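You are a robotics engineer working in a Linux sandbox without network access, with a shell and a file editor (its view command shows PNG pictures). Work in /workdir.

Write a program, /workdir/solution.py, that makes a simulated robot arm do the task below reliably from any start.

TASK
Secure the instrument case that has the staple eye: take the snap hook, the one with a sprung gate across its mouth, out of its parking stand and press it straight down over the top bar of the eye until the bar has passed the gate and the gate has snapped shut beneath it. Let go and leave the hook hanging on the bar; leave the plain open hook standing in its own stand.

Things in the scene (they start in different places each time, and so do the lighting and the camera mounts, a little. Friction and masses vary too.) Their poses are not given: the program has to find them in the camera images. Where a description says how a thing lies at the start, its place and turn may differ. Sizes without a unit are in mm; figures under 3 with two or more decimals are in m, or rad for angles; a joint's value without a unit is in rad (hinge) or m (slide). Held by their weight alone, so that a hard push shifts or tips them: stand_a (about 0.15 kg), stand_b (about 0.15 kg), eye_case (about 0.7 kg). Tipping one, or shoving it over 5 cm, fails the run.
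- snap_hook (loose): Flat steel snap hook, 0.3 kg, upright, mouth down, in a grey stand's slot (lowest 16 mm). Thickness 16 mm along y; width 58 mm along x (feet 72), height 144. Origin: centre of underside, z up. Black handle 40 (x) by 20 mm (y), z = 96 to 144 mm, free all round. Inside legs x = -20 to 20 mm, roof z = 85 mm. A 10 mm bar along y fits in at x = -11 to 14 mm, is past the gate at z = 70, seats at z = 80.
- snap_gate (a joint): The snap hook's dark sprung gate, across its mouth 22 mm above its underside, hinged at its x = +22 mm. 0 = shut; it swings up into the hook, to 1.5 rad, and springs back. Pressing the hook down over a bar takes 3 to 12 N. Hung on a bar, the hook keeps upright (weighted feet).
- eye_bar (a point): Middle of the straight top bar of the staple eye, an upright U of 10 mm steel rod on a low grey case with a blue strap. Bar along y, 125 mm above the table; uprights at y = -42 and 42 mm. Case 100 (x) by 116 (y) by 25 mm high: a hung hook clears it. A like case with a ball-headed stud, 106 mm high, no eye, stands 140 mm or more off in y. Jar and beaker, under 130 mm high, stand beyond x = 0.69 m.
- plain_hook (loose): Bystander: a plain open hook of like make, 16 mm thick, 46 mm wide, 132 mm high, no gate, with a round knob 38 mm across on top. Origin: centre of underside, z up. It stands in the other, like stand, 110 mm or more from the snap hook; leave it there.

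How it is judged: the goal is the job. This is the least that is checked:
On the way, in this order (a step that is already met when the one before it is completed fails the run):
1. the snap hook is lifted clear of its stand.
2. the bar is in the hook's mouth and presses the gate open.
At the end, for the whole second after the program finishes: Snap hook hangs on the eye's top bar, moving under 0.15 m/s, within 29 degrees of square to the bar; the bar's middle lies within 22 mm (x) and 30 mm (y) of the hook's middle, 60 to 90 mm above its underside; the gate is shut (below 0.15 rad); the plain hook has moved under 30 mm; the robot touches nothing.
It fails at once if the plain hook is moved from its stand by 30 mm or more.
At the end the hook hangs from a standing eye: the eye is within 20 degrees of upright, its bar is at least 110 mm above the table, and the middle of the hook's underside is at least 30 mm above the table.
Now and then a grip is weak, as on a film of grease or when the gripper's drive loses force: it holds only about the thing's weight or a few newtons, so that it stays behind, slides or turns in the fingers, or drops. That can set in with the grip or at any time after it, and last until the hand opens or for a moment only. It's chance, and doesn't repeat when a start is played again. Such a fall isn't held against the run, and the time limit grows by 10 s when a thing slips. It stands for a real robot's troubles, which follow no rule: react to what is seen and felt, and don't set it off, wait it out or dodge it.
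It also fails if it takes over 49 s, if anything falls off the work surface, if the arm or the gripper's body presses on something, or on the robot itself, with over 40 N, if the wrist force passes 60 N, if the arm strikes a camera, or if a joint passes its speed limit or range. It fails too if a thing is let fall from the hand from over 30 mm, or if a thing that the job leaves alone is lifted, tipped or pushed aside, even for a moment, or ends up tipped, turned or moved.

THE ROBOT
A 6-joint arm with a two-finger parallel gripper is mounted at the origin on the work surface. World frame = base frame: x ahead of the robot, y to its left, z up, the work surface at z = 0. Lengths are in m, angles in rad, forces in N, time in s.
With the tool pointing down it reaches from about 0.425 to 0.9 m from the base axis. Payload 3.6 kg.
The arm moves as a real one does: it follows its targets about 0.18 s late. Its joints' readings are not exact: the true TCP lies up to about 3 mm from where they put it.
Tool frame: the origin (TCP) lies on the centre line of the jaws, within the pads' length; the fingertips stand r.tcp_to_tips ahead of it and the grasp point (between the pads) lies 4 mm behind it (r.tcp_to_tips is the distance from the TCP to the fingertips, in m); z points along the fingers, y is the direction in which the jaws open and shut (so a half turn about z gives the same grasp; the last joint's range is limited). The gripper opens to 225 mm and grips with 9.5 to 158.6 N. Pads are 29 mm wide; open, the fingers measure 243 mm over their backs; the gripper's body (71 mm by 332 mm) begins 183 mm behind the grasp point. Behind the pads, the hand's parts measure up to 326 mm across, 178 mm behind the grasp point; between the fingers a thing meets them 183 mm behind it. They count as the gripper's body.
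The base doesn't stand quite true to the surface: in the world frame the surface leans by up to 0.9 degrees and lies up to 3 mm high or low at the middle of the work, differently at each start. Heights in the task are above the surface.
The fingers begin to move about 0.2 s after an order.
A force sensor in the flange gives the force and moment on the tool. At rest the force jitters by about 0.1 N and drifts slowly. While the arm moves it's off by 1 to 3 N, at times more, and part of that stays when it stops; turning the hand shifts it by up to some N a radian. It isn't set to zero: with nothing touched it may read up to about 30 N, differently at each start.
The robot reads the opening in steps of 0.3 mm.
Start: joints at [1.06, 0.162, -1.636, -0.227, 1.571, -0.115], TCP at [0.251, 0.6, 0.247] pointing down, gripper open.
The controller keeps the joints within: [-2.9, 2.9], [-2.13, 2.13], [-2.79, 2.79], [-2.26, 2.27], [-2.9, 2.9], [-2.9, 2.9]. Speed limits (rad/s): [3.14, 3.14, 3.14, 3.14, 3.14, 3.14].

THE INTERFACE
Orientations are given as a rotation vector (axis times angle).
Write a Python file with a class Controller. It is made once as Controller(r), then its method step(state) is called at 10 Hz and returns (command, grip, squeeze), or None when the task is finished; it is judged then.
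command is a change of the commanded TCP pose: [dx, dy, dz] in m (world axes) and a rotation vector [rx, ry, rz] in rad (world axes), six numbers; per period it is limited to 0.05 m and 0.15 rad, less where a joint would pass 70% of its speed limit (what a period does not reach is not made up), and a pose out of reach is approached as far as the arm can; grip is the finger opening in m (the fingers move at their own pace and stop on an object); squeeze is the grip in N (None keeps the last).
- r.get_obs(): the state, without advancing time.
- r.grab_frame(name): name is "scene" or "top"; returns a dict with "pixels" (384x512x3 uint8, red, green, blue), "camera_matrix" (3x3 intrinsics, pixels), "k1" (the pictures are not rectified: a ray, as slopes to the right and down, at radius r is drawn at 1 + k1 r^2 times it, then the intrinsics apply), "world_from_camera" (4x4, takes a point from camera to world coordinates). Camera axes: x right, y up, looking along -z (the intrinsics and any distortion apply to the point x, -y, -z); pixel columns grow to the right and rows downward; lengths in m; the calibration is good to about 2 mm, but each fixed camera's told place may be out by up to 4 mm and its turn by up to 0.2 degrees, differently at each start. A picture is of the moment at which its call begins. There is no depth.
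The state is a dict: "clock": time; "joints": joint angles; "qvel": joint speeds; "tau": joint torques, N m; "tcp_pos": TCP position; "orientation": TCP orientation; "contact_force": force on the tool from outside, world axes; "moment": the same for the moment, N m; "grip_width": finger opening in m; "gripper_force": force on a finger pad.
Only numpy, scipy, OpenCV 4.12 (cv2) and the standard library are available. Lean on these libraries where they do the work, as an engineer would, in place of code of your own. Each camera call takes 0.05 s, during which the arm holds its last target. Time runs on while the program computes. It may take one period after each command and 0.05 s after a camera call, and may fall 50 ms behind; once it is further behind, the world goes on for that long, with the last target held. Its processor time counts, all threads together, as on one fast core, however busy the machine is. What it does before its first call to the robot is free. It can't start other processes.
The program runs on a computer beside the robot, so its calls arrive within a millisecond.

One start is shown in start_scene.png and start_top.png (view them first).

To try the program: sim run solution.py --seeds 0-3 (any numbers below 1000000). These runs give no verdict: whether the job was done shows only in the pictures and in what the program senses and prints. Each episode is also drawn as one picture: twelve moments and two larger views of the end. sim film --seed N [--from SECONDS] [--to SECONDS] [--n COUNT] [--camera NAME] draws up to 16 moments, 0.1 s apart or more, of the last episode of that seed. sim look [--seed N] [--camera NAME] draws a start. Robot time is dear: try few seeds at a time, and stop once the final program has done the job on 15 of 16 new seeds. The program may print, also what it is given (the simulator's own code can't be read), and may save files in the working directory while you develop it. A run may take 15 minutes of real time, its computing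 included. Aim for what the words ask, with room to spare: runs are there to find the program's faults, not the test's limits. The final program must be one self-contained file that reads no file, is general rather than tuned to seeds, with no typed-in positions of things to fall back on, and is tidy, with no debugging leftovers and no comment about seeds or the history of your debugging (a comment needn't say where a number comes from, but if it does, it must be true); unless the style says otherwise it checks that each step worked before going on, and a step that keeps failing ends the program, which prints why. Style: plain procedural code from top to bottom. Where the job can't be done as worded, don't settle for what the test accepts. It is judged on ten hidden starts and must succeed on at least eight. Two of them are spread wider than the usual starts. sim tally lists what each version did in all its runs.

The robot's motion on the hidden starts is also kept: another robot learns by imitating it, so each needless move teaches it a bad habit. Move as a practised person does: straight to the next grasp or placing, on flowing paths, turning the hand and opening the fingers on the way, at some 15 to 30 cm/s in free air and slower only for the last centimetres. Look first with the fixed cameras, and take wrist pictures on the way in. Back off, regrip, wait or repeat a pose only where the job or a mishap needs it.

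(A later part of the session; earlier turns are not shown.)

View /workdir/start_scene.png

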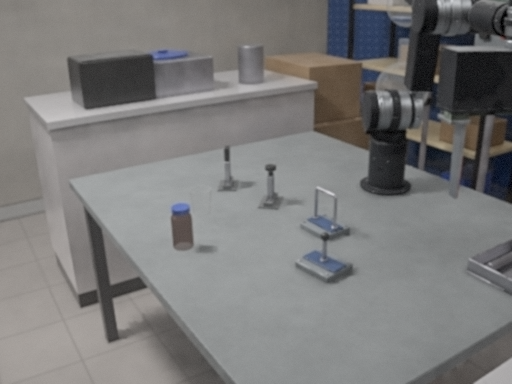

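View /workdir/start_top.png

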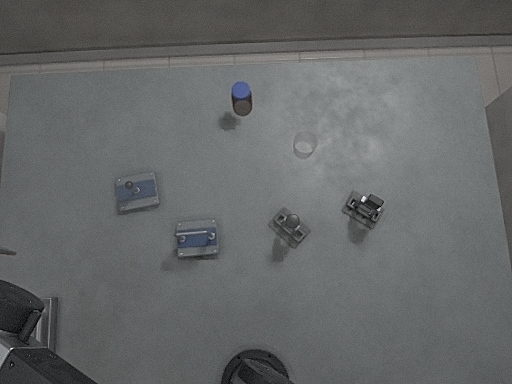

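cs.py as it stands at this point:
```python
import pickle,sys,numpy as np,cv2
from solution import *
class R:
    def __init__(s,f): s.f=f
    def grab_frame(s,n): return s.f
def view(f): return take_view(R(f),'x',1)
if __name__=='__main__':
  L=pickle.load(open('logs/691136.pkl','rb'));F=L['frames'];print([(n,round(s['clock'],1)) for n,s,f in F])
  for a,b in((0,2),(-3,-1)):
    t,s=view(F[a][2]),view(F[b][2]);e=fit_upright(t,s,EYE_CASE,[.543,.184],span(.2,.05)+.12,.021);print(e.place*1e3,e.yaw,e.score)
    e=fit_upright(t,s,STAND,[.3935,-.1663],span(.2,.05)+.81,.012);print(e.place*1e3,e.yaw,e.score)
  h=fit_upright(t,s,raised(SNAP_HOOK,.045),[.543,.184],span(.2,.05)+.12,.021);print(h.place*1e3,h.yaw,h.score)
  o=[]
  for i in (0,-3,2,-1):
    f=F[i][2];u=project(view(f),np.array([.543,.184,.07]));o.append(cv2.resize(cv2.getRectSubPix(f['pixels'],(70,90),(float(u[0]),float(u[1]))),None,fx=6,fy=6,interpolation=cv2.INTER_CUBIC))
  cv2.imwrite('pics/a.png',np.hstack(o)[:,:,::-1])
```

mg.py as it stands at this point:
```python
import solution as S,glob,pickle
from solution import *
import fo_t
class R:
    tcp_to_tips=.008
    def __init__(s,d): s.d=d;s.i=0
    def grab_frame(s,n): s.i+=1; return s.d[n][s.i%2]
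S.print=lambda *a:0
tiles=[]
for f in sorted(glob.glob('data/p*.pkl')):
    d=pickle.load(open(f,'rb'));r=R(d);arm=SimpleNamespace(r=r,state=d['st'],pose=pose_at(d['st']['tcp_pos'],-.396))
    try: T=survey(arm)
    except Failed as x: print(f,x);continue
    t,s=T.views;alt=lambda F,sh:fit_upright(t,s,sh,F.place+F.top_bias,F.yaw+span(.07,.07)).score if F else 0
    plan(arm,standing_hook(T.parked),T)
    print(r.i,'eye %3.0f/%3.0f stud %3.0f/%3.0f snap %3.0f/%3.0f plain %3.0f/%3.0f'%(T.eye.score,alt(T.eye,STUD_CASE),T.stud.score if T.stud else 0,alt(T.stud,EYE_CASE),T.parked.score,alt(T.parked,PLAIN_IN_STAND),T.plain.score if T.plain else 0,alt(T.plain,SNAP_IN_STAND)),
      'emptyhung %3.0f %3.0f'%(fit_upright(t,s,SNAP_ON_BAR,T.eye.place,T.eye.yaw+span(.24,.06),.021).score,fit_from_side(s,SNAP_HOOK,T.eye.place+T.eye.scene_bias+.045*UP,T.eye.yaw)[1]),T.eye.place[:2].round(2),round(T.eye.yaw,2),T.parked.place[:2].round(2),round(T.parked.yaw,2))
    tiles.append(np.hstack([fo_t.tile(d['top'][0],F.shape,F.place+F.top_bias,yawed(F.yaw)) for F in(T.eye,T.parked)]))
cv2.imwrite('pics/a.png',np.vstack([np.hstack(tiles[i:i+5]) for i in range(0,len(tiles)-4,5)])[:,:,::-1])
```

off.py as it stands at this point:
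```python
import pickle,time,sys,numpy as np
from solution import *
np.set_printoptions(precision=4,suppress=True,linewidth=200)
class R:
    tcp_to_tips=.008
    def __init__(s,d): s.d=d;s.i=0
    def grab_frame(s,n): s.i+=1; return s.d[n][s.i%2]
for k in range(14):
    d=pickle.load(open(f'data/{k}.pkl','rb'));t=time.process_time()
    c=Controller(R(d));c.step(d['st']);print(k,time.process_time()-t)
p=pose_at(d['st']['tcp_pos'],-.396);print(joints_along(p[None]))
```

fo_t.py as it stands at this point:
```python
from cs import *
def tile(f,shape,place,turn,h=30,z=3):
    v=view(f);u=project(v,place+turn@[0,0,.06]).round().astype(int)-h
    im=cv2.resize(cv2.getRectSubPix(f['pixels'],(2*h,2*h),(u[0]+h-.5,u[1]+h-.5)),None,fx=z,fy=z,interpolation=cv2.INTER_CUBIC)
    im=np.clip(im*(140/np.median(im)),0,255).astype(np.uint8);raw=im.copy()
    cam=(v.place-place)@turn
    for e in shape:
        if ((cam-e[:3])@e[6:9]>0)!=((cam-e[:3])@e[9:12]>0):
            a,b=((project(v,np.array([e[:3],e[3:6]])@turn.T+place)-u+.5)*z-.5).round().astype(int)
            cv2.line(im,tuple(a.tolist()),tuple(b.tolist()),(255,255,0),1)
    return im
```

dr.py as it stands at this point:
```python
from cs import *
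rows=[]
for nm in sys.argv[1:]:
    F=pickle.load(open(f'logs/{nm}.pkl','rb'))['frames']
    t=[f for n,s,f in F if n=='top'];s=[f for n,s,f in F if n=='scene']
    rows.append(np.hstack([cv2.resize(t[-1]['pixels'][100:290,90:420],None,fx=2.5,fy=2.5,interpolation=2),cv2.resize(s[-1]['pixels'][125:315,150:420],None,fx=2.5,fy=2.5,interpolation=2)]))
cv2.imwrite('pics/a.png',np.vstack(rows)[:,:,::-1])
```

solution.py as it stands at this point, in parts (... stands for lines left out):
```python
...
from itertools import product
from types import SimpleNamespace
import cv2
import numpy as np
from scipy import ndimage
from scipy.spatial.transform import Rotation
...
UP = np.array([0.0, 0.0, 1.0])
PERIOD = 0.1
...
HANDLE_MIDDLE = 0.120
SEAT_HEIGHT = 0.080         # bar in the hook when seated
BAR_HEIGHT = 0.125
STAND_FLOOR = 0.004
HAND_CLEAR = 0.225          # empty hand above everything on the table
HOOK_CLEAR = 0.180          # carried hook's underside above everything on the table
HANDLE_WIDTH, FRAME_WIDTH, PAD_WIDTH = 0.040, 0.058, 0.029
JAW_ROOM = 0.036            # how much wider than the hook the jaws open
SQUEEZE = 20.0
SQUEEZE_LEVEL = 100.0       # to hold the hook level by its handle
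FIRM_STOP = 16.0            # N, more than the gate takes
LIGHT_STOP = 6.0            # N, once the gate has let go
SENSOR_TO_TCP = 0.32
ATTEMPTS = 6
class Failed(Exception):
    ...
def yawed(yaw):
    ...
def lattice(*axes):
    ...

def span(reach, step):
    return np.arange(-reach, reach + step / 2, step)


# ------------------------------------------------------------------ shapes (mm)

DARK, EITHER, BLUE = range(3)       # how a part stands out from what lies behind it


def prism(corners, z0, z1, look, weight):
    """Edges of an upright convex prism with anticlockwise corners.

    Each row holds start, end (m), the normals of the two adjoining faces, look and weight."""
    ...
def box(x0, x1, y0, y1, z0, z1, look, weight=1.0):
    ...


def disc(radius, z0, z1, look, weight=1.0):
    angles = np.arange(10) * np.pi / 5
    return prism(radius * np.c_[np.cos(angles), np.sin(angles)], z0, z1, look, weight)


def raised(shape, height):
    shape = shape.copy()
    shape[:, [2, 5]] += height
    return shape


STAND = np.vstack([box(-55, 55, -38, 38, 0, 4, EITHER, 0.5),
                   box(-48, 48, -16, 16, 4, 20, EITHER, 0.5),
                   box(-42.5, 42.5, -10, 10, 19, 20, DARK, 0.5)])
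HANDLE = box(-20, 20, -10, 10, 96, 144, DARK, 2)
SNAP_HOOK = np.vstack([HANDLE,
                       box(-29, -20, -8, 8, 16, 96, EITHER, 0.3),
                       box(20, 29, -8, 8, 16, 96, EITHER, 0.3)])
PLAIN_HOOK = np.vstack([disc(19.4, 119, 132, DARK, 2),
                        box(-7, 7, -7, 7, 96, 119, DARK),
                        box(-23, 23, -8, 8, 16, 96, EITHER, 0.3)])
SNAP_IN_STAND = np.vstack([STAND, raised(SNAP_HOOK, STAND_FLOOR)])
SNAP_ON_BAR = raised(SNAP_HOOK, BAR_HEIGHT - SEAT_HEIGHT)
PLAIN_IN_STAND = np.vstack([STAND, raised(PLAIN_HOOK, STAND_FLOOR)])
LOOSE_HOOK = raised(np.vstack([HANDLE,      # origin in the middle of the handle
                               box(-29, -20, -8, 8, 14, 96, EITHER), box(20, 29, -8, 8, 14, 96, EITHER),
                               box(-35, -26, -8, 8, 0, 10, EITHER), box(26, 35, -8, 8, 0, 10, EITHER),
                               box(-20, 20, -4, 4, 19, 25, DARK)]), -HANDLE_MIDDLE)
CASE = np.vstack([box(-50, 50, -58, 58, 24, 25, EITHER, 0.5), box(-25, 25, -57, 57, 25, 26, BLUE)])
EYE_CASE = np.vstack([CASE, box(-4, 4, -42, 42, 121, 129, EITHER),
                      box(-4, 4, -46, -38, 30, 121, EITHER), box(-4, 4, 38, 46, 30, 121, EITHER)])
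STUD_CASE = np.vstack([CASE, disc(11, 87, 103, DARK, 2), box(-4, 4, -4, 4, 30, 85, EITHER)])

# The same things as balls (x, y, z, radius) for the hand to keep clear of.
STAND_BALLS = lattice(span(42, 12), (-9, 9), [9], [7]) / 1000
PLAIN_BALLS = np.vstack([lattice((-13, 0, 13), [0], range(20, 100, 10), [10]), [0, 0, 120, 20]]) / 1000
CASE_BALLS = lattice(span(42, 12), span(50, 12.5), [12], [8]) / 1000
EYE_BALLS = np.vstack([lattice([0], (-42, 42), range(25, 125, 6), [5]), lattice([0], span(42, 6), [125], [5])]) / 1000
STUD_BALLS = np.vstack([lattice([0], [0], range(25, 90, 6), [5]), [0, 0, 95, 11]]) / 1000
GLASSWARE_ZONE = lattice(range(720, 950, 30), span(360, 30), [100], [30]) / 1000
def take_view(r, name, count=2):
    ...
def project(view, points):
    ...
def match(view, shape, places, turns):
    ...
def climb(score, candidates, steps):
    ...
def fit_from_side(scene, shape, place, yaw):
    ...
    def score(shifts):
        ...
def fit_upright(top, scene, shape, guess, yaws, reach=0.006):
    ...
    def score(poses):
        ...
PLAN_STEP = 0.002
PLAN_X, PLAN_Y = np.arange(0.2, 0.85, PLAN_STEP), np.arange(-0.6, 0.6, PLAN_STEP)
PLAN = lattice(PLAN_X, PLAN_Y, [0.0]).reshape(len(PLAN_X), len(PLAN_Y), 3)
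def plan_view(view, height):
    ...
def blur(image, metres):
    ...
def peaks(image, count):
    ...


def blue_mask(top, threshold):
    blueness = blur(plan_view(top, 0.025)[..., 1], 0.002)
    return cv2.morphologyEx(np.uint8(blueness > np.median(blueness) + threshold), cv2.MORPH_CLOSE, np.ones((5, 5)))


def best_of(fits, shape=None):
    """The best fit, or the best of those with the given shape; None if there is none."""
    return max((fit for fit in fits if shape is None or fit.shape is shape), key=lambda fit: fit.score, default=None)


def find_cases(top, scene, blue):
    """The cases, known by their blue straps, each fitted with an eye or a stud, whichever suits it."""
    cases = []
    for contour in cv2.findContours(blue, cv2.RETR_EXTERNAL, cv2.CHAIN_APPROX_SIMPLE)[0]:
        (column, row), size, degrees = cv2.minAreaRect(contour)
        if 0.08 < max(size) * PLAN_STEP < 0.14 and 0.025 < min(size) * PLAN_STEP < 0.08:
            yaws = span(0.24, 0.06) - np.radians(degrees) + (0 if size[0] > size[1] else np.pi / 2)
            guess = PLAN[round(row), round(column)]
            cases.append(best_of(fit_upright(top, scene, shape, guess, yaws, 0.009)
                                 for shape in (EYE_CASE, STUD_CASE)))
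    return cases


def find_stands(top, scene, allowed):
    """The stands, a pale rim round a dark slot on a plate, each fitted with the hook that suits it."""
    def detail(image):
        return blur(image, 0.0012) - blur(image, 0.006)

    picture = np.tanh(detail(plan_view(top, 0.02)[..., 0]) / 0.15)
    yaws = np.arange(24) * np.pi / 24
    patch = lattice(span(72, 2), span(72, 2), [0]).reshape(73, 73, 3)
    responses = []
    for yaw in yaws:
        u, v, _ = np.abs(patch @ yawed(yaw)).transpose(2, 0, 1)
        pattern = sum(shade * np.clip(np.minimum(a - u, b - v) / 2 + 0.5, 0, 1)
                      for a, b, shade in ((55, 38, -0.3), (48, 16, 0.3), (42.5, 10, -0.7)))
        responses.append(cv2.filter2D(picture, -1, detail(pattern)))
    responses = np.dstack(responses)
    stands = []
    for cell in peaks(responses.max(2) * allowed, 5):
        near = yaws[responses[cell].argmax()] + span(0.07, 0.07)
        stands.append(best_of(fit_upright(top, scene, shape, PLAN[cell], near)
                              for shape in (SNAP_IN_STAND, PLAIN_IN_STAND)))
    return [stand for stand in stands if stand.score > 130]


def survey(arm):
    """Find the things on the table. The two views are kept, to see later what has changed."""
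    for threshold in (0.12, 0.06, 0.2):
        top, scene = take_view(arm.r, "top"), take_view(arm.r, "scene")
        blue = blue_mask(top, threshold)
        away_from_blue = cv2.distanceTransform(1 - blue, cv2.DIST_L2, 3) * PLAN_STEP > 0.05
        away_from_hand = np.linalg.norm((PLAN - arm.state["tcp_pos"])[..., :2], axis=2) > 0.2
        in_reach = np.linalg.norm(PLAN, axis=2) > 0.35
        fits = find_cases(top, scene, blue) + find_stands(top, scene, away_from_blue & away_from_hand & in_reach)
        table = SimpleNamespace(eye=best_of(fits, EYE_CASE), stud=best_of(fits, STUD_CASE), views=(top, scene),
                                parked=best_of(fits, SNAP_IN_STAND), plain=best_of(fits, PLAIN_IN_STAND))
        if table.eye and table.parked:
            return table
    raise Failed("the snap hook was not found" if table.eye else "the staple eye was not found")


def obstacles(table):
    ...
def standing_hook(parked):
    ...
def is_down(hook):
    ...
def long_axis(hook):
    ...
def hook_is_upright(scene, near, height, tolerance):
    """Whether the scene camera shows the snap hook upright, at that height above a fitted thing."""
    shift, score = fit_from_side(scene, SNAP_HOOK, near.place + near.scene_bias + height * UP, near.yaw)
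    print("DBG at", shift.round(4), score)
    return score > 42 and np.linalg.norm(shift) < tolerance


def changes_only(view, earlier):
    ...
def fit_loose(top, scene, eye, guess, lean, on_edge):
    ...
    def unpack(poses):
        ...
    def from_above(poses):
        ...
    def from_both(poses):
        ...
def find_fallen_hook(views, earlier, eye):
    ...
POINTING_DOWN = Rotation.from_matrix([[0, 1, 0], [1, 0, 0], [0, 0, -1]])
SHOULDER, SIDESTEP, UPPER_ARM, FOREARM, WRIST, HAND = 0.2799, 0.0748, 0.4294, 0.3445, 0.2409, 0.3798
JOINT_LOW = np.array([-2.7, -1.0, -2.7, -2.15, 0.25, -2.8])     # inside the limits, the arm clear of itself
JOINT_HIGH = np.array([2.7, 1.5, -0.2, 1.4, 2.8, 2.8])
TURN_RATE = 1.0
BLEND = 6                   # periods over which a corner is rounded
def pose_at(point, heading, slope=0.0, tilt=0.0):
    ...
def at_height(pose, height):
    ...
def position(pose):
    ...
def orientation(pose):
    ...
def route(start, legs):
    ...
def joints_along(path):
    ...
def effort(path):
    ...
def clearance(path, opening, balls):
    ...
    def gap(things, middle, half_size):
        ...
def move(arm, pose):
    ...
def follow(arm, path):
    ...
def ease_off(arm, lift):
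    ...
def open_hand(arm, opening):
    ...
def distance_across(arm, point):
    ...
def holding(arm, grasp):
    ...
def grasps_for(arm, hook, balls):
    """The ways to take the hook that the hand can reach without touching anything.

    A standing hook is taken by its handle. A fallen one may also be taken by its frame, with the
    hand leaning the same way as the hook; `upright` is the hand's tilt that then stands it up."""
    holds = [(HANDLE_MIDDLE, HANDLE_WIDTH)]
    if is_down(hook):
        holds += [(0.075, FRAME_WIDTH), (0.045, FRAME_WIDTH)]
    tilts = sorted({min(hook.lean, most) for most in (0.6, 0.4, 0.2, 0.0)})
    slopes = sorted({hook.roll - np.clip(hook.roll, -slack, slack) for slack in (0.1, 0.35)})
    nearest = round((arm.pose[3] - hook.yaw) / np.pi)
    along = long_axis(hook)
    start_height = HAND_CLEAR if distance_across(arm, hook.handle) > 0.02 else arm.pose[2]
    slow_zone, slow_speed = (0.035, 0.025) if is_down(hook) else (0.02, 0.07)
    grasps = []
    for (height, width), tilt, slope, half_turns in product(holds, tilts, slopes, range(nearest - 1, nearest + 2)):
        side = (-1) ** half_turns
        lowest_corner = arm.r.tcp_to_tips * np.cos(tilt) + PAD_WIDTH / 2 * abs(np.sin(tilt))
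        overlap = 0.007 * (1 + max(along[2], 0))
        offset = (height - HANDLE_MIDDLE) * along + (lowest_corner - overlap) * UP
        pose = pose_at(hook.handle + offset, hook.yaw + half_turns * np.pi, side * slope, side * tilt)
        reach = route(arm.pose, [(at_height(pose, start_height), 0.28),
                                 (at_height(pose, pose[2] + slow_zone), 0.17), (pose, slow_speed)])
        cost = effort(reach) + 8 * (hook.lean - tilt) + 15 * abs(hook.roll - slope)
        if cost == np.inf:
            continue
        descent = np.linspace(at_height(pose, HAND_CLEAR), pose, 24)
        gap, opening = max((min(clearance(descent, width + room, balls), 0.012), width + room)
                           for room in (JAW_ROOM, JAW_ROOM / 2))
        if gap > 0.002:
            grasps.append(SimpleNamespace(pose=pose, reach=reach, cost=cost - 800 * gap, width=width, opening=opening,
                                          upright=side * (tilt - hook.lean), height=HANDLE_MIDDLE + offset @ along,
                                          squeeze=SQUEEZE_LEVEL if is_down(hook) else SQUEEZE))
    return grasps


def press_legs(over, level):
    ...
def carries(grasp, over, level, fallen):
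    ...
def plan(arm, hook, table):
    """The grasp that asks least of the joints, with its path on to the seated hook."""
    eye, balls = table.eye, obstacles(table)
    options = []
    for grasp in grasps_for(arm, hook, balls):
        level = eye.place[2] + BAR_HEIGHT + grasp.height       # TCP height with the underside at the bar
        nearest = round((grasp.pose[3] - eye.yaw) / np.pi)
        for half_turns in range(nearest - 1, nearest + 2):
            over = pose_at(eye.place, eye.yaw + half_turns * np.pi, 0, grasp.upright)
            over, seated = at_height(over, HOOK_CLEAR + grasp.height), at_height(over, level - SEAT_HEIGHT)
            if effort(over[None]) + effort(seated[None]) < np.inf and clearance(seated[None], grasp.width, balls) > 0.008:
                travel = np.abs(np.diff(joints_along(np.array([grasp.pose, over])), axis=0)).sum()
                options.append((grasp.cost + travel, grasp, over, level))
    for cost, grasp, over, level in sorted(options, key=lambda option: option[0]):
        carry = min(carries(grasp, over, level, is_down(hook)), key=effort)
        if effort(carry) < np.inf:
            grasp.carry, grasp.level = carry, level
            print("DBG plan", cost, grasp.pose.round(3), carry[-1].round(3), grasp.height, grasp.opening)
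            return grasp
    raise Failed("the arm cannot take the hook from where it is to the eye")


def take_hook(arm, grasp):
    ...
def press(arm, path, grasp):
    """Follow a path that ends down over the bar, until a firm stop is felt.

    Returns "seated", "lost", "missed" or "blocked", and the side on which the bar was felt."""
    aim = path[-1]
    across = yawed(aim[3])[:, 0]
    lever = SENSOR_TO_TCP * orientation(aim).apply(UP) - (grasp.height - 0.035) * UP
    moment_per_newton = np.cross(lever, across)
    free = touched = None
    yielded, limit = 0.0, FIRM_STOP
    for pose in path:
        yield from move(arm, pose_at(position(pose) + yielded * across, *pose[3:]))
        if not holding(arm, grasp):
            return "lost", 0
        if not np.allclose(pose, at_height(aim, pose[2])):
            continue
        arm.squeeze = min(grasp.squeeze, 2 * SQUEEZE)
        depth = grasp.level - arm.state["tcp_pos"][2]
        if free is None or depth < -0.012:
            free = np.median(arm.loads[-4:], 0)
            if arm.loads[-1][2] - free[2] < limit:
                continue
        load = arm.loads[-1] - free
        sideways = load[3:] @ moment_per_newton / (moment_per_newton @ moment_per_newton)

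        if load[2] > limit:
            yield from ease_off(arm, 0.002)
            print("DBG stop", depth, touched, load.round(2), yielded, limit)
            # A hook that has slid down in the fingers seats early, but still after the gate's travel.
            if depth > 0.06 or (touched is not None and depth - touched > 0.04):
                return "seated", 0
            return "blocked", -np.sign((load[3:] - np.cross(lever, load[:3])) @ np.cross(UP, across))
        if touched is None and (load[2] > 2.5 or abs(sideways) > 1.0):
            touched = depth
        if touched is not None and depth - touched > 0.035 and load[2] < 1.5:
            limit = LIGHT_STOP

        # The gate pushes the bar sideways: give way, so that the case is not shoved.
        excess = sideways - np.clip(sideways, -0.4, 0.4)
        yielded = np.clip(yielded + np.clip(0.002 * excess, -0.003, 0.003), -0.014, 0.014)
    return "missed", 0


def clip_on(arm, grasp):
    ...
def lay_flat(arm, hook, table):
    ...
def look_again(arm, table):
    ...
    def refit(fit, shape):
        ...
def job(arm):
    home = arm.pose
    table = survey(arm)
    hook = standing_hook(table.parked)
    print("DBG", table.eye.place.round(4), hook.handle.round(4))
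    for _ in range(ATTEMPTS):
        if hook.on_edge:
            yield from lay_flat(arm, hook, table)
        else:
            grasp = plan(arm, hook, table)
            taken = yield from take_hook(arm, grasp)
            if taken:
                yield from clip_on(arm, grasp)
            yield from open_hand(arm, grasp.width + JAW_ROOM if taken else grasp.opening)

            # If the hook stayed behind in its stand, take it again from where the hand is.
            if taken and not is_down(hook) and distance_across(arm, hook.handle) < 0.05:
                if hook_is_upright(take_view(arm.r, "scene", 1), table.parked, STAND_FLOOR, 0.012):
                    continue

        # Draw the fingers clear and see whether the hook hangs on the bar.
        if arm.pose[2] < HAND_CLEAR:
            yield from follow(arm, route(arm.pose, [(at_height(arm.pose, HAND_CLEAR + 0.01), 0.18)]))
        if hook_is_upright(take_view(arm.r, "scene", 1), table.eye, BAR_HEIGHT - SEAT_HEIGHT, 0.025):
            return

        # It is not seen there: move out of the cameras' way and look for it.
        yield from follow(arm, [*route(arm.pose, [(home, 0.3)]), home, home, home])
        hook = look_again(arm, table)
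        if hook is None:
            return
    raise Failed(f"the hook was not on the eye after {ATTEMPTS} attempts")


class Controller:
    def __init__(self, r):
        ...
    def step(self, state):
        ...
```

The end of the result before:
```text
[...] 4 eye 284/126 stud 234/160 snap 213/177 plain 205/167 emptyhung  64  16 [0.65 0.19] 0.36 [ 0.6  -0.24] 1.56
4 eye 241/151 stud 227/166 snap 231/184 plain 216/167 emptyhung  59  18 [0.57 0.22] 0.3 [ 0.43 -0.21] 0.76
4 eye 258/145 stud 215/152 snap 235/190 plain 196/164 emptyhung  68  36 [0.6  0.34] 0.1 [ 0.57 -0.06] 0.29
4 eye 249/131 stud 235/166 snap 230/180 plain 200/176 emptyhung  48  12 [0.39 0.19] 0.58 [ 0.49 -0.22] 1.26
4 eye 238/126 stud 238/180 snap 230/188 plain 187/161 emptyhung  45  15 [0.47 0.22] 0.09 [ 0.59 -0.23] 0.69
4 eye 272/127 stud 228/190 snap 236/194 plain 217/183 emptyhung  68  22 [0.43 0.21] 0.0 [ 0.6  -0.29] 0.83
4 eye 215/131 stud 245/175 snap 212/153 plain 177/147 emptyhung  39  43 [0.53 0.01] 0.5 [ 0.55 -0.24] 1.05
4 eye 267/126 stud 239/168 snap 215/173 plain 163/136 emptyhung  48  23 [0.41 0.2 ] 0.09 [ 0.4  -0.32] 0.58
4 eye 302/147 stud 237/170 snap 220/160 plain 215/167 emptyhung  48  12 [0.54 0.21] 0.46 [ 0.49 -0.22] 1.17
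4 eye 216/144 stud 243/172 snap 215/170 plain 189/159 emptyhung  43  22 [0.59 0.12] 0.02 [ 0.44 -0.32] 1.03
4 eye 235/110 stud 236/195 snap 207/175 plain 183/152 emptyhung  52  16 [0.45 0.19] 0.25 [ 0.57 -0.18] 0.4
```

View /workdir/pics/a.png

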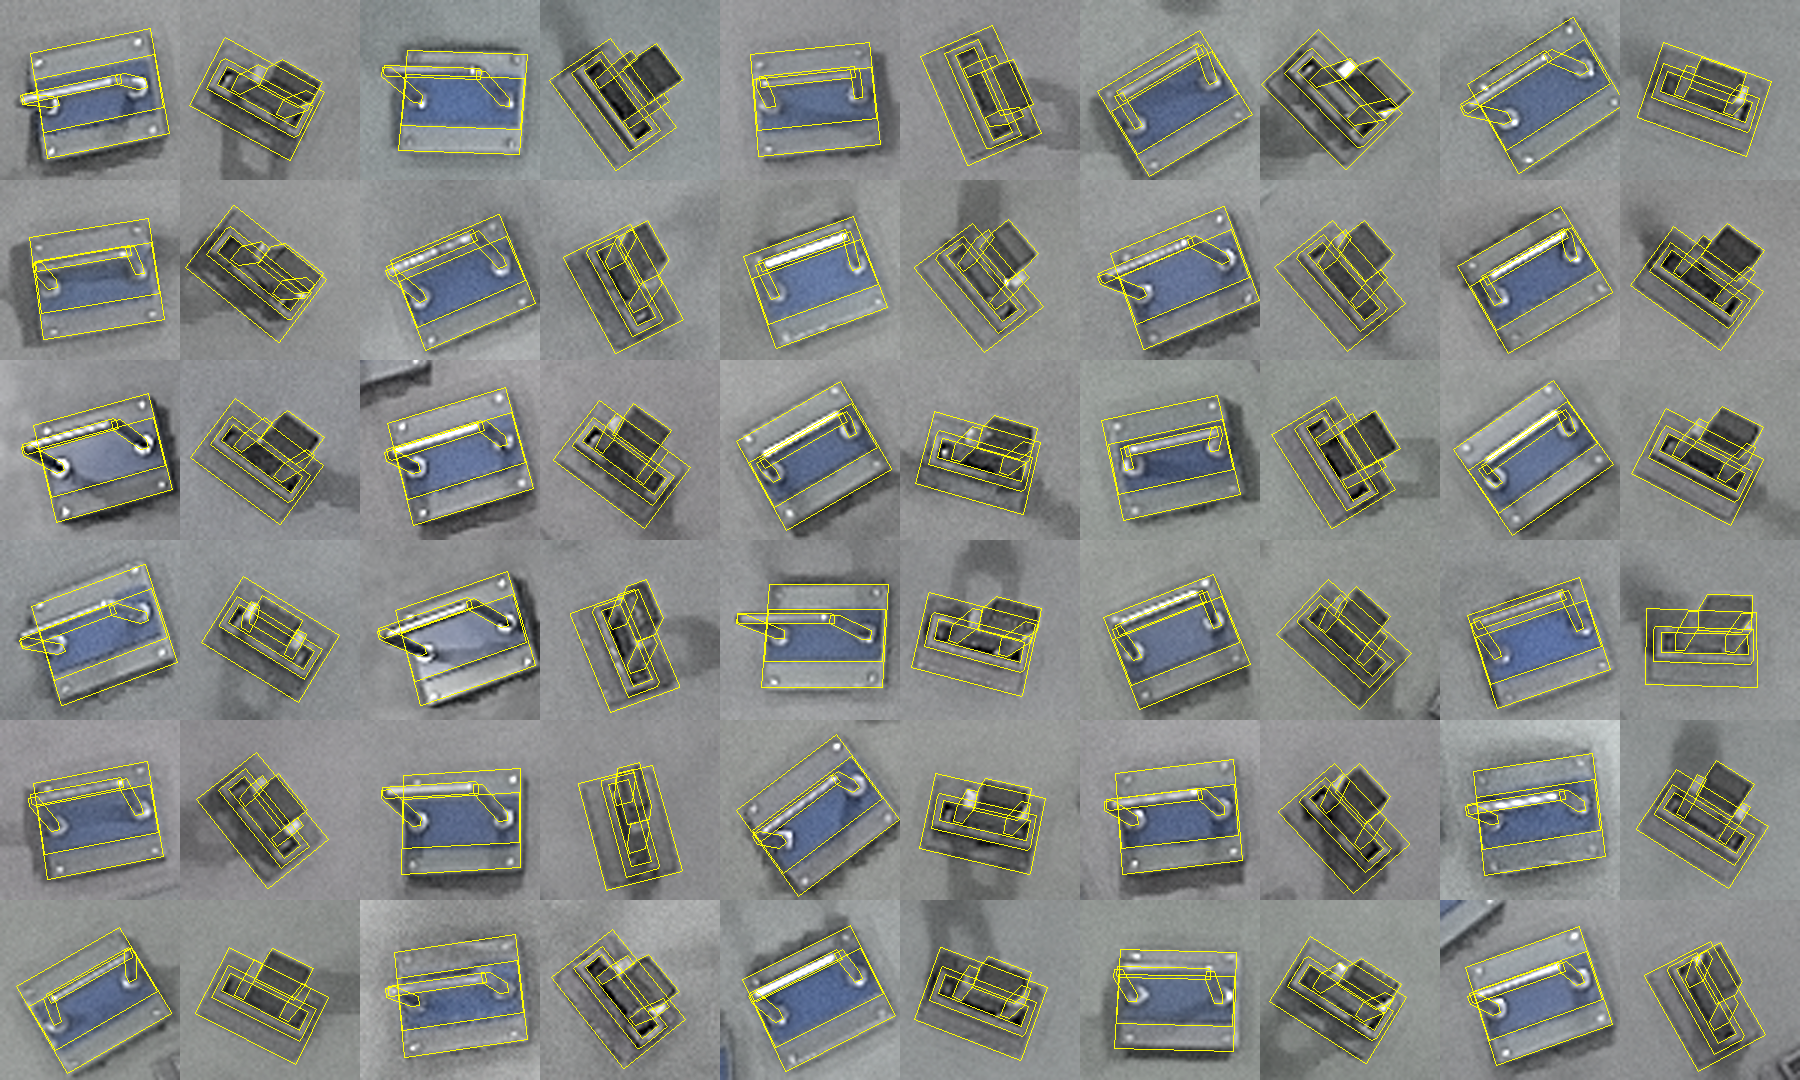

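```bash
cd /workdir; cat > bm.py <<'E'
from cs import *
import glob
fs=sorted(glob.glob('data/p*.pkl'));rows=[]
for i in (12,16):
    d=pickle.load(open(fs[i],'rb'));t=view(d['top'][0]);b=blur(plan_view(t,.025)[...,1],.002);b-=np.median(b)
    rows.append(np.hstack([(b*500+30).clip(0,255)]+[blue_mask(t,x)*255 for x in(.12,.06)]))
cv2.imwrite('pics/a.png',np.vstack(rows).astype(np.uint8))
E
python3 bm.py
```

View /workdir/pics/a.png

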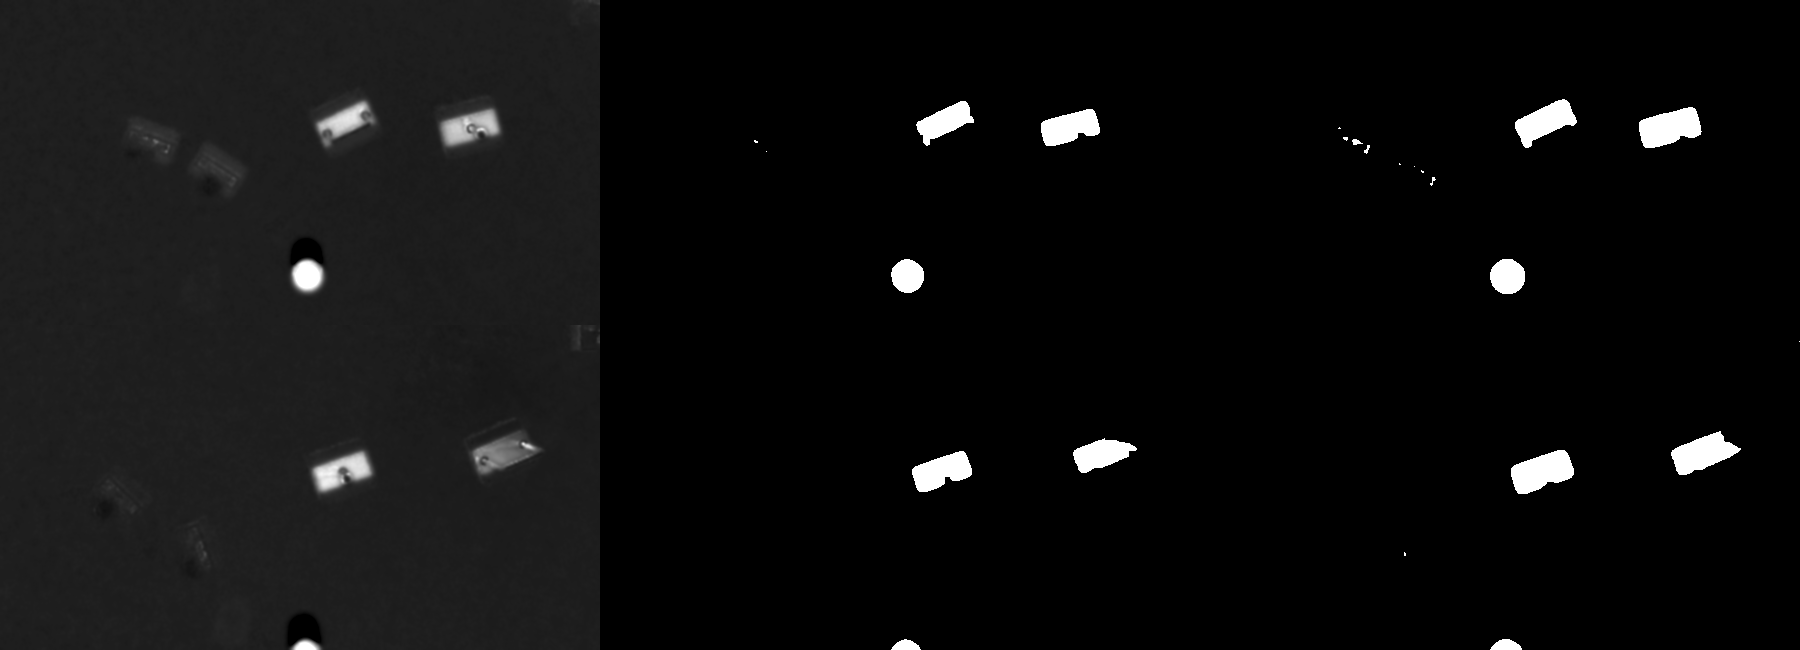

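```bash
cd /workdir; python3 - <<'E'
s=open('solution.py').read()
def rep(a,b):
    global s
    assert a in s,a
    s=s.replace(a,b)
def between(a,b,new):
    global s
    i=s.index(a);j=s.index(b,i);s=s[:i]+new+s[j:]
between('    return cv2.morphologyEx(','def best_of','''    mask = cv2.morphologyEx(np.uint8(blueness > np.median(blueness) + threshold), cv2.MORPH_CLOSE, np.ones((5, 5)))
    return cv2.morphologyEx(mask, cv2.MORPH_OPEN, np.ones((7, 7)))


''')
rep('* PLAN_STEP < 0.14 and','* PLAN_STEP < 0.15 and');rep('0.08 < max(size)','0.07 < max(size)')
rep('''fit_upright(top, scene, shape, guess, yaws, 0.009)
                                 for shape in (EYE_CASE, STUD_CASE)))
    return cases''','''fit_upright(top, scene, shape, guess, yaws, 0.012)
                                 for shape in (EYE_CASE, STUD_CASE)))
    return [case for case in cases if case.score > 160]''')
rep('''"""The stands, a pale rim round a dark slot on a plate, each fitted with the hook that suits it."""''','''"""The two stands, each a pale rim round a dark slot on a plate, fitted with their hooks."""''')
between('        stands.append(best_of','def survey','''        fits = [fit_upright(top, scene, shape, PLAN[cell], near) for shape in (SNAP_IN_STAND, PLAIN_IN_STAND)]
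        stands.append(SimpleNamespace(snap=fits[0], plain=fits[1], score=best_of(fits).score))
    stands = [stand for stand in stands if stand.score > 135]
    first = best_of(stands)
    second = best_of(other for other in stands if np.linalg.norm(other.snap.place - first.snap.place) > 0.08)
    if second is None:
        return [best_of([first.snap, first.plain])] if first else []
    return max([first.snap, second.plain], [first.plain, second.snap], key=lambda pair: pair[0].score + pair[1].score)


''')
rep('return score > 42 and','return score > 48 and')
rep('''        if hook_is_upright(take_view(arm.r, "scene", 1), table.eye, BAR_HEIGHT - SEAT_HEIGHT, 0.025):
            return
''','''        if distance_across(arm, table.eye.place) < 0.05:
            if hook_is_upright(take_view(arm.r, "scene", 1), table.eye, BAR_HEIGHT - SEAT_HEIGHT, 0.025):
                return
''')
open('solution.py','w').write(s)
E
python3 mg.py | cut -c1-62 | awk '{printf "%s%s",$0,(NR%2?" | ":"\n")}'; python3 off.py | grep -v plan | grep DBG
mk(){ (cat solution.py; echo "DROP=$1"; cat wrap.py) > dev.py; }; mk 0; sim run dev.py --seeds 22,23,4 | grep -v -E "printed|drawn" | sed 's/np.float64//g'
```

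```text
4 eye 256/130 stud 217/157 snap 205/153 plain 204/151 emptyhun | 4 eye 265/143 stud 221/161 snap 242/224 plain 193/169 emptyhun
4 eye 221/113 stud 228/164 snap 194/158 plain 186/166 emptyhun | 4 eye 242/142 stud 231/160 snap 216/165 plain 192/161 emptyhun
4 eye 256/120 stud 183/116 snap 186/156 plain 202/178 emptyhun | 4 eye 245/122 stud 237/191 snap 211/148 plain 214/173 emptyhun
4 eye 271/157 stud 215/155 snap 225/170 plain 194/152 emptyhun | 4 eye 246/122 stud 218/155 snap 227/183 plain 197/153 emptyhun
4 eye 291/141 stud 226/160 snap 227/190 plain 172/137 emptyhun | 4 eye 259/120 stud 221/169 snap 231/218 plain 199/165 emptyhun
4 eye 282/138 stud 208/173 snap 214/166 plain 194/160 emptyhun | 4 eye 258/128 stud 245/195 snap 222/168 plain 172/138 emptyhun
4 eye 250/129 stud 255/183 snap 180/150 plain 172/159 emptyhun | 4 eye 228/113 stud 235/168 snap 238/190 plain 184/150 emptyhun
4 eye 246/127 stud 255/183 snap 229/188 plain 174/149 emptyhun | 4 eye 246/133 stud 217/156 snap 215/167 plain 207/150 emptyhun
4 eye 268/150 stud 235/177 snap 216/168 plain 198/153 emptyhun | 4 eye 279/135 stud 216/165 snap 205/156 plain 188/142 emptyhun
4 eye 281/142 stud 254/178 snap 196/164 plain 185/152 emptyhun | 4 eye 284/126 stud 234/160 snap 213/177 plain 205/167 emptyhun
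4 eye 241/151 stud 227/166 snap 231/184 plain 216/167 emptyhun | 4 eye 258/145 stud 215/152 snap 235/190 plain 196/164 emptyhun
4 eye 249/131 stud 235/166 snap 230/180 plain 200/176 emptyhun | 4 eye 239/126 stud 238/180 snap 230/188 plain 187/161 emptyhun
4 eye 272/127 stud 228/190 snap 236/194 plain 217/183 emptyhun | 4 eye 214/131 stud 245/175 snap 212/153 plain 177/147 emptyhun
4 eye 267/126 stud 239/168 snap 215/173 plain 163/136 emptyhun | 4 eye 302/147 stud 237/170 snap 220/160 plain 215/167 emptyhun
4 eye 216/144 stud 244/172 snap 215/170 plain 189/159 emptyhun | 4 eye 235/110 stud 236/195 snap 207/175 plain 183/152 emptyhun
DBG [0.528  0.043  0.0022] [ 0.6167 -0.2364  0.1267]
DBG [ 0.5625  0.3334 -0.0033] [ 0.4729 -0.2349  0.1225]
DBG [ 0.6051  0.3562 -0.001 ] [ 0.5002 -0.2501  0.121 ]
DBG [ 0.4931  0.173  -0.0007] [ 0.4035 -0.2223  0.1237]
DBG [ 0.5633  0.148  -0.0017] [ 0.5047 -0.2057  0.1227]
DBG [ 0.626   0.2384 -0.0009] [ 0.5561 -0.3948  0.1256]
DBG [ 0.5481  0.1844 -0.0019] [ 0.608  -0.3725  0.1243]
DBG [ 0.5777  0.4002 -0.003 ] [ 0.449  -0.1672  0.1234]
DBG [0.5433 0.1845 0.0002] [ 0.3938 -0.1663  0.1246]
DBG [ 0.6267  0.1522 -0.0021] [ 0.5374 -0.2047  0.1239]
DBG [ 0.5095  0.2093 -0.0016] [ 0.601  -0.2662  0.1231]
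DBG [ 0.6619  0.138  -0.0019] [ 0.4427 -0.2241  0.1249]
DBG [ 0.3518  0.2315 -0.0039] [ 0.3826 -0.2298  0.1242]
DBG [ 0.4965  0.1036 -0.    ] [ 0.4081 -0.2037  0.1249]
seed 22: ran (41.38 s, 2.13 s of it while the program computed)
  peaks (forces smoothed over 0.04 s; joint_speed as a share of its limit): {'wrist_N': 11.45, 'joint_speed': 0.5}
    LOG 714396
    DBG [ 0.5727  0.3385 -0.0033] [ 0.5087 -0.0629  0.1237]
    DBG plan -2.75711882014801 [ 0.513 -0.123  0.118 -2.424 -0.    -0.   ] [ 0.665  0.534  0.126 -2.882  0.     0.   ] 0.11399999999999999 0.076
    INJECT drop 6.475 [ 0.51380999 -0.0542572   0.26211057]
    The hook slipped from the hand.
    DBG hung 50.05271330606192
    DBG at [ 0.0042 -0.0025  0.0001] 4.064445278747007
    DBG fallen namespace(handle=array([0.70597505, 0.13447945, 0.0325    ]), yaw=(2.1658449493429885), roll=(0.0), lean=(1.6), on_edge=True, score=(228.975211776793)) [123, 116, 111, 104, 58, 101, 67, 53, 229, 221]
    DBG hung 50.44216412715613
    DBG at [-0.0041  0.0025 -0.0018] 3.9615024890445056
    DBG fallen namespace(handle=array([0.72497127, 0.10365419, 0.01236   ]), yaw=(2.2413449493429893), roll=(0.0144), lean=(1.5457963267948966), on_edge=False, score=(294.92799387270173)) [295, 164, 228, 133, 82, 166, 65, 115, 116, 173]
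    DBG plan 7.79148043707959 [ 0.669  0.085  0.018 -0.9   -0.    -0.6  ] [0.665 0.534 0.057 0.26  0.    0.946] 0.04519033636286199 0.094
    DBG stop 0.07339845262765177 0.013281144855758598 [ 1.74  0.77 12.62  3.55  0.51 -0.46] -0.010470503195680627 6.0
    DBG at [-0.0152  0.012  -0.0041] 46.933472415804864
    DBG hung 123.43585809813813
    The snap hook hangs on the eye.
seed 23: ran (28.67 s, 1.32 s of it while the program computed)
  peaks (forces smoothed over 0.04 s; joint_speed as a share of its limit): {'wrist_N': 13.3, 'joint_speed': 0.19}
    LOG 976804
    DBG [ 0.436   0.4207 -0.0009] [ 0.5857 -0.3305  0.1269]
    DBG plan -3.5022442732509718 [ 0.673 -0.514  0.121 -2.403 -0.    -0.   ] [0.606 0.768 0.128 0.045 0.    0.   ] 0.11399999999999999 0.076
    INJECT drop 8.65 [ 0.64720985 -0.11546957  0.29777316]
    The hook slipped from the hand.
    DBG hung 61.11709717521444
    DBG at [-0.0078  0.0035  0.0038] 4.699633558094502
    DBG fallen namespace(handle=array([ 0.65245203, -0.01193857,  0.12      ]), yaw=(1.4957963267948984), roll=(-0.0144), lean=(0.08149999999999998), on_edge=False, score=(245.43285930156708)) [135, 121, 127, 100, 109, 39, 245, 39, 136, 117]
    DBG plan -4.830544620191523 [ 0.653 -0.018  0.115 -1.646 -0.    -0.081] [0.606 0.768 0.129 0.045 0.    0.   ] 0.11519435064485231 0.076
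    DBG stop 0.079983929010818 0.019240983586381544 [-0.05 -0.6  12.67 -0.19 -0.78  0.  ] -0.008891728900208706 6.0
    DBG at [ 0.0007 -0.0007 -0.0018] 100.33087410926818
    The snap hook hangs on the eye.
seed 4: ran (12.31 s, 0.26 s of it while the program computed)
  peaks (forces smoothed over 0.04 s; joint_speed as a share of its limit): {'wrist_N': 10.51, 'joint_speed': 0.19}
    LOG 477524
    DBG [ 0.6261  0.2374 -0.001 ] [ 0.5561 -0.3948  0.1256]
    DBG plan -3.601662849010008 [ 0.682 -0.617  0.12  -2.502 -0.    -0.   ] [ 0.67   0.362  0.128 -2.724  0.     0.   ] 0.11399999999999999 0.076
    INJECT drop 10.1583 [0.66054571 0.13316187 0.2968266 ]
    The hook slipped from the hand.
    DBG at [ 0.0059 -0.0039  0.0119] 58.69188029728831
    The snap hook hangs on the eye.
3 run
```

```bash
cd /workdir; cat > rp.py <<'E'
import solution as S,glob,pickle
from solution import *
import fo_t
class R:
    tcp_to_tips=.008
    def __init__(s,d): s.d=d;s.i=0
    def grab_frame(s,n): s.i+=1; return s.d[n][s.i%2]
tiles=[]
for f in sorted(glob.glob('data/*.pkl')):
    d=pickle.load(open(f,'rb'));T=survey(SimpleNamespace(r=R(d),state=d['st']));t,s=T.views
    for F in(T.eye,T.parked):
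        p=F.place+F.top_bias;P=lattice(p[0]+span(.012,.0015),p[1]+span(.012,.0015),F.yaw+span(.12,.03))
        sc=lambda q:match(t,F.shape,q*[1,1,0],yawed(q[:,2]))
        b,v=climb(sc,P,(.001,.001,.03));dd=np.linalg.norm(b[:2]-p[:2])
        if dd>.0015 or f=='data/13.pkl': print(f,F is T.eye,(b-[*p[:2],F.yaw]).round(4),v,sc(np.array([[*p[:2],F.yaw]])));tiles+=[fo_t.tile(d['top'][0],F.shape,p,yawed(F.yaw),30,5),fo_t.tile(d['top'][0],F.shape,b*[1,1,0],yawed(b[2]),30,5)]
cv2.imwrite('pics/a.png',np.hstack(tiles[:6])[:,:,::-1])
E
python3 rp.py; cp pics/a.png pics/b.png; python3 dr.py 714396
```

View /workdir/pics/b.png

View /workdir/pics/a.png

```text
data/13.pkl True [-0.0048 -0.0053 -0.0075] 99.78848533798009 [98.46680717]
data/13.pkl False [0. 0. 0.] 92.41278114467859 [92.41278114]
data/p196155.pkl True [ 0.0029  0.0017 -0.0336] 143.7430662093684 [138.02539258]
data/p3260923.pkl True [-0.0012  0.005   0.015 ] 122.08388150110841 [119.98961408]
data/p854203.pkl True [ 0.0026 -0.0045 -0.0075] 103.8184373874683 [102.05229992]
```

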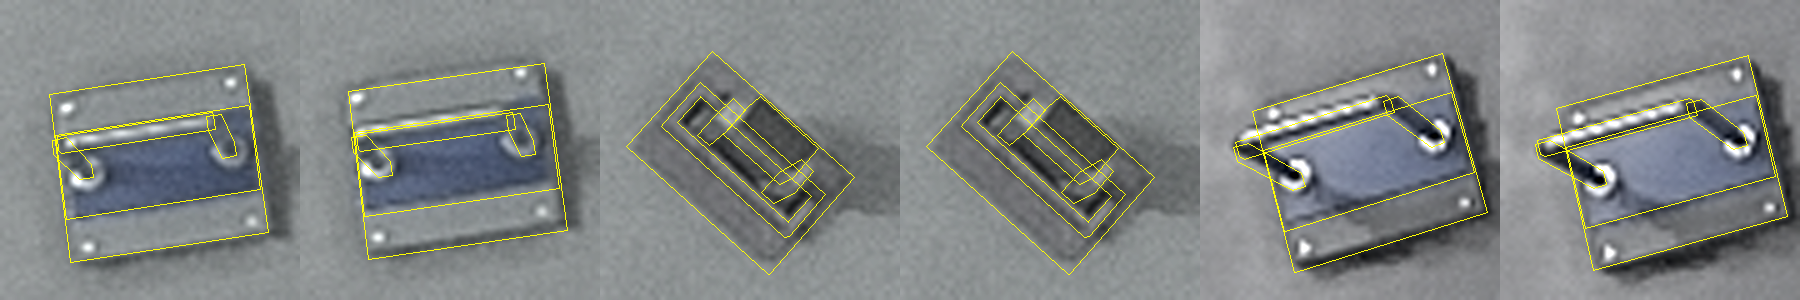

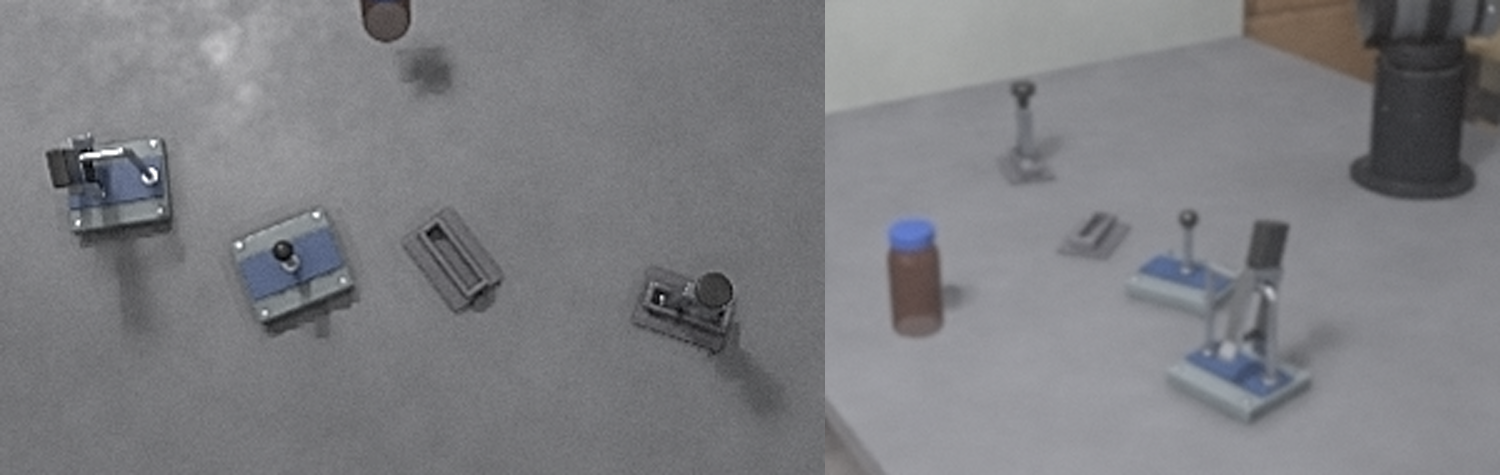

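```bash
cd /workdir; python3 - <<'E'
s=open('solution.py').read()
def rep(a,b):
    global s
    assert a in s,a
    s=s.replace(a,b)
def between(a,b,new):
    global s
    i=s.index(a);j=s.index(b,i);s=s[:i]+new+s[j:]
rep('# how a part stands out from what lies behind it','# how a part stands out from its background; a negative weight reverses it')
between('def disc(','def raised','''def disc(radius, z0, z1, look, weight=1.0, y=0):
    angles = np.arange(10) * np.pi / 5
    return prism(radius * np.c_[np.cos(angles), np.sin(angles)] + [0, y], z0, z1, look, weight)


''')
between('CASE = np.vstack([box(-50','STUD_CASE =','''SCREWS = [box(x - 3, x + 3, y - 3, y + 3, 25, 26, DARK, -1.5) for x, y in product((-42, 42), (-48, 48))]
CASE = np.vstack([box(-50, 50, -58, 58, 24, 25, EITHER, 0.5), box(-25, 25, -57, 57, 25, 26, BLUE), *SCREWS])
EYE_CASE = np.vstack([CASE, box(-4, 4, -42, 42, 121, 129, EITHER),
                      box(-4, 4, -46, -38, 30, 121, EITHER), disc(10.5, 26, 28, BLUE, -1, y=-42),
                      box(-4, 4, 38, 46, 30, 121, EITHER), disc(10.5, 26, 28, BLUE, -1, y=42)])
''')
rep('''        excess = sideways - np.clip(sideways, -0.4, 0.4)
''','''        excess = sideways - np.clip(sideways, -0.4, 0.4)
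''')
between('        if touched is not None and depth - touched > 0.035','    return "missed"','''        if touched is not None and depth - touched > 0.035 and load[2] < 1.5:
            past_gate = True

        # The gate pushes the bar sideways: give way, so that the case is not shoved. Past the gate,
        # come back to the middle, so that the bar seats in the peak of the roof.
        give = 0.002 * (sideways - np.clip(sideways, -0.4, 0.4)) - (0.4 * yielded if past_gate else 0)
        yielded = np.clip(yielded + np.clip(give, -0.003, 0.003), -0.014, 0.014)
''')
rep('    yielded, limit = 0.0, FIRM_STOP\n','    yielded, past_gate = 0.0, False\n')
rep('free[2] < limit:','free[2] < FIRM_STOP:');rep('if load[2] > limit:','if load[2] > (LIGHT_STOP if past_gate else FIRM_STOP):');rep('yielded, limit)','yielded, past_gate)')
rep('''height=HANDLE_MIDDLE + offset @ along,
''','''height=HANDLE_MIDDLE + offset @ along,
                                          aside=side * np.sin(hook.lean) * (lowest_corner - overlap),
''')
rep('''            over = pose_at(eye.place, eye.yaw + half_turns * np.pi, 0, grasp.upright)
''','''            heading = eye.yaw + half_turns * np.pi
            over = pose_at(eye.place + grasp.aside * yawed(heading)[:, 1], heading, 0, grasp.upright)
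''')
open('solution.py','w').write(s)
E
python3 rp.py;python3 mg.py | cut -c1-27 | awk '{printf "%s%s",$0,(NR%5?" | ":"\n")}'
mk(){ (cat solution.py; echo "DROP=$1"; echo "$2"; cat wrap.py) > dev.py; }; mk None; sim run dev.py --seeds 104,106 | grep -v -E "printed|drawn|plan"
mk None '
_s=survey
def survey(arm):
    T=_s(arm); e={0:.013,1:-.03,2:.03}[int(round(T.eye.place[1]*10))%3]; print("INJECT error",e); d=e*yawed(T.eye.yaw)[:,0]; T.eye.place=T.eye.place+d; T.eye.scene_bias=T.eye.scene_bias-d; return T
'; sim run dev.py --seeds 100,102,106 | grep -v -E "printed|drawn|plan"
```

```text
data/13.pkl True [ 0.     -0.0001  0.    ] 134.5400536279194 [134.42893342]
data/13.pkl False [0. 0. 0.] 92.41278114467859 [92.41278114]
data/p3180612.pkl True [0.0035 0.0018 0.0036] 161.89785163943452 [156.78391661]
data/p906640.pkl True [0.0035 0.0005 0.0075] 124.96010274067521 [118.71385203]
4 eye 300/150 stud 248/178  | 4 eye 298/151 stud 238/165  | 4 eye 245/119 stud 251/178  | 4 eye 277/160 stud 254/170  | 4 eye 303/149 stud 212/126 
4 eye 265/133 stud 252/195  | 4 eye 299/183 stud 237/160  | 4 eye 273/140 stud 247/167  | 4 eye 329/165 stud 253/174  | 4 eye 294/127 stud 241/167 
4 eye 321/158 stud 229/180  | 4 eye 301/146 stud 274/208  | 4 eye 275/145 stud 281/197  | 4 eye 259/130 stud 265/186  | 4 eye 277/139 stud 277/193 
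4 eye 286/156 stud 240/167  | 4 eye 292/171 stud 256/186  | 4 eye 298/149 stud 229/168  | 4 eye 310/164 stud 265/175  | 4 eye 312/147 stud 247/157 
4 eye 273/176 stud 253/177  | 4 eye 292/163 stud 243/164  | 4 eye 280/152 stud 264/181  | 4 eye 276/136 stud 262/186  | 4 eye 304/148 stud 250/201 
4 eye 230/135 stud 263/180  | 4 eye 293/137 stud 241/161  | 4 eye 344/172 stud 272/186  | 4 eye 235/161 stud 273/186  | 4 eye 275/132 stud 261/203 
seed 104: ran (15.74 s, 0.29 s of it while the program computed)
  peaks (forces smoothed over 0.04 s; joint_speed as a share of its limit): {'wrist_N': 19.06, 'joint_speed': 0.2}
    LOG 644488
    DBG [ 0.4476  0.0614 -0.0012] [ 0.455  -0.4187  0.1236]
    DBG stop 0.06578905500619261 0.0028759431618239073 [-4.66  1.64 18.79  0.58  1.95 -0.04] 0.0020809021002000457 True
    DBG at [-0.001   0.0007 -0.0093] 93.22475124299527
    The snap hook hangs on the eye.
seed 106: ran (14.62 s, 0.27 s of it while the program computed)
  peaks (forces smoothed over 0.04 s; joint_speed as a share of its limit): {'wrist_N': 22.47, 'joint_speed': 0.31}
    LOG 311788
    DBG [0.484  0.3422 0.0014] [ 0.5052 -0.059   0.1243]
    DBG stop 0.07839367110310005 0.017957625383799553 [-6.15 -2.44 18.53 -0.45  2.46  0.02] -1.5130435511060597e-05 True
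    DBG at [-0.0022  0.002  -0.0012] 103.95539643764495
    The snap hook hangs on the eye.
2 run
seed 100: ran (22.49 s, 0.34 s of it while the program computed)
  peaks (forces smoothed over 0.04 s; joint_speed as a share of its limit): {'wrist_N': 21.63, 'joint_speed': 0.19}
    LOG 960570
    INJECT error -0.03
    DBG [ 0.5864  0.0489 -0.0013] [ 0.5516 -0.3124  0.126 ]
    DBG stop -0.005505857194672864 None [-4.55 -1.29 19.08 -0.36  1.25  0.04] 0.0 False
    The hook is blocked on the bar; trying a little to the side.
    DBG stop 0.01750473597525512 -0.0040255039210194965 [ 3.000e+00  3.050e+00  1.621e+01  1.450e+00 -1.770e+00  1.000e-02] -0.005399225925713676 False
    The hook is blocked on the bar; trying a little to the side.
    DBG stop -0.004554383828057257 None [ 2.03e+00  2.03e+00  1.98e+01  9.90e-01 -1.07e+00  1.00e-02] 0.0 False
    The hook is blocked on the bar; trying a little to the side.
    DBG stop 0.07614250748775092 0.007105910872601373 [-2.72 -0.19 10.79 -0.27  0.97  0.  ] -9.121028418179622e-06 True
    DBG at [-0.0118  0.0071  0.0113] 81.34446429610253
    The snap hook hangs on the eye.
seed 102: ran (44.72 s, 2.32 s of it while the program computed)
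  peaks (forces smoothed over 0.04 s; joint_speed as a share of its limit): {'wrist_N': 18.03, 'joint_speed': 0.34}
    LOG 748910
    INJECT error 0.03
    DBG [ 0.4101  0.2238 -0.0012] [ 0.3779 -0.2914  0.1223]
    DBG stop 0.0973732934802041 -0.005450068391321866 [-1.16 -1.45  9.48 -0.57  0.88 -0.  ] -8.708450994478821e-10 True
    DBG at [ 0.012  -0.0109 -0.0075] 12.9778841645224
    DBG hung 32.99163930860522
    DBG at [ 0.0158 -0.0099 -0.0088] 7.758883398491889
    DBG fallen namespace(handle=array([0.54882582, 0.31715603, 0.03436   ]), yaw=np.float64(2.1598449493429888), roll=np.float64(0.03), lean=np.float64(1.625), on_edge=True, score=np.float64(253.49146443161953)) [188, 145, 174, 160, 89, 145, 88, 165, 253, 152]
    DBG hung 32.35307937245816
    DBG at [ 0.0164 -0.0103 -0.0109] 7.7253583547659215
    DBG fallen namespace(handle=array([0.53163966, 0.34890814, 0.01611   ]), yaw=np.float64(2.0384954084936266), roll=np.float64(0.0), lean=np.float64(1.4832963267948966), on_edge=False, score=np.float64(319.8932806700468)) [320, 209, 264, 146, 104, 127, 88, 83, 156, 180]
    DBG stop 0.07275125233412374 0.008469285740722865 [ 1.82  0.71  9.55 -2.04 -1.68  0.48] -0.0006359599421235723 True
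    DBG at [ 0.0025 -0.0023  0.0004] 85.34070683121682
    The snap hook hangs on the eye.
seed 106: ran (16.95 s, 0.4 s of it while the program computed)
  peaks (forces smoothed over 0.04 s; joint_speed as a share of its limit): {'wrist_N': 30.29, 'joint_speed': 0.31}
    LOG 311788
    INJECT error 0.013
    DBG [0.497  0.3425 0.0014] [ 0.5052 -0.059   0.1243]
    DBG stop 0.007212695796879609 0.0061807239550754345 [-1.81 -1.69 28.4  -0.44  1.38  0.03] 0.0 False
    The hook is blocked on the bar; trying a little to the side.
    DBG stop 0.07932920855257802 0.017662912853263213 [-6.92 -3.04 24.01 -1.17  2.68  0.07] -1.0883911679999996e-05 True
    DBG at [-0.0016  0.0014 -0.0012] 100.80747228860854
    The snap hook hangs on the eye.
3 run
```

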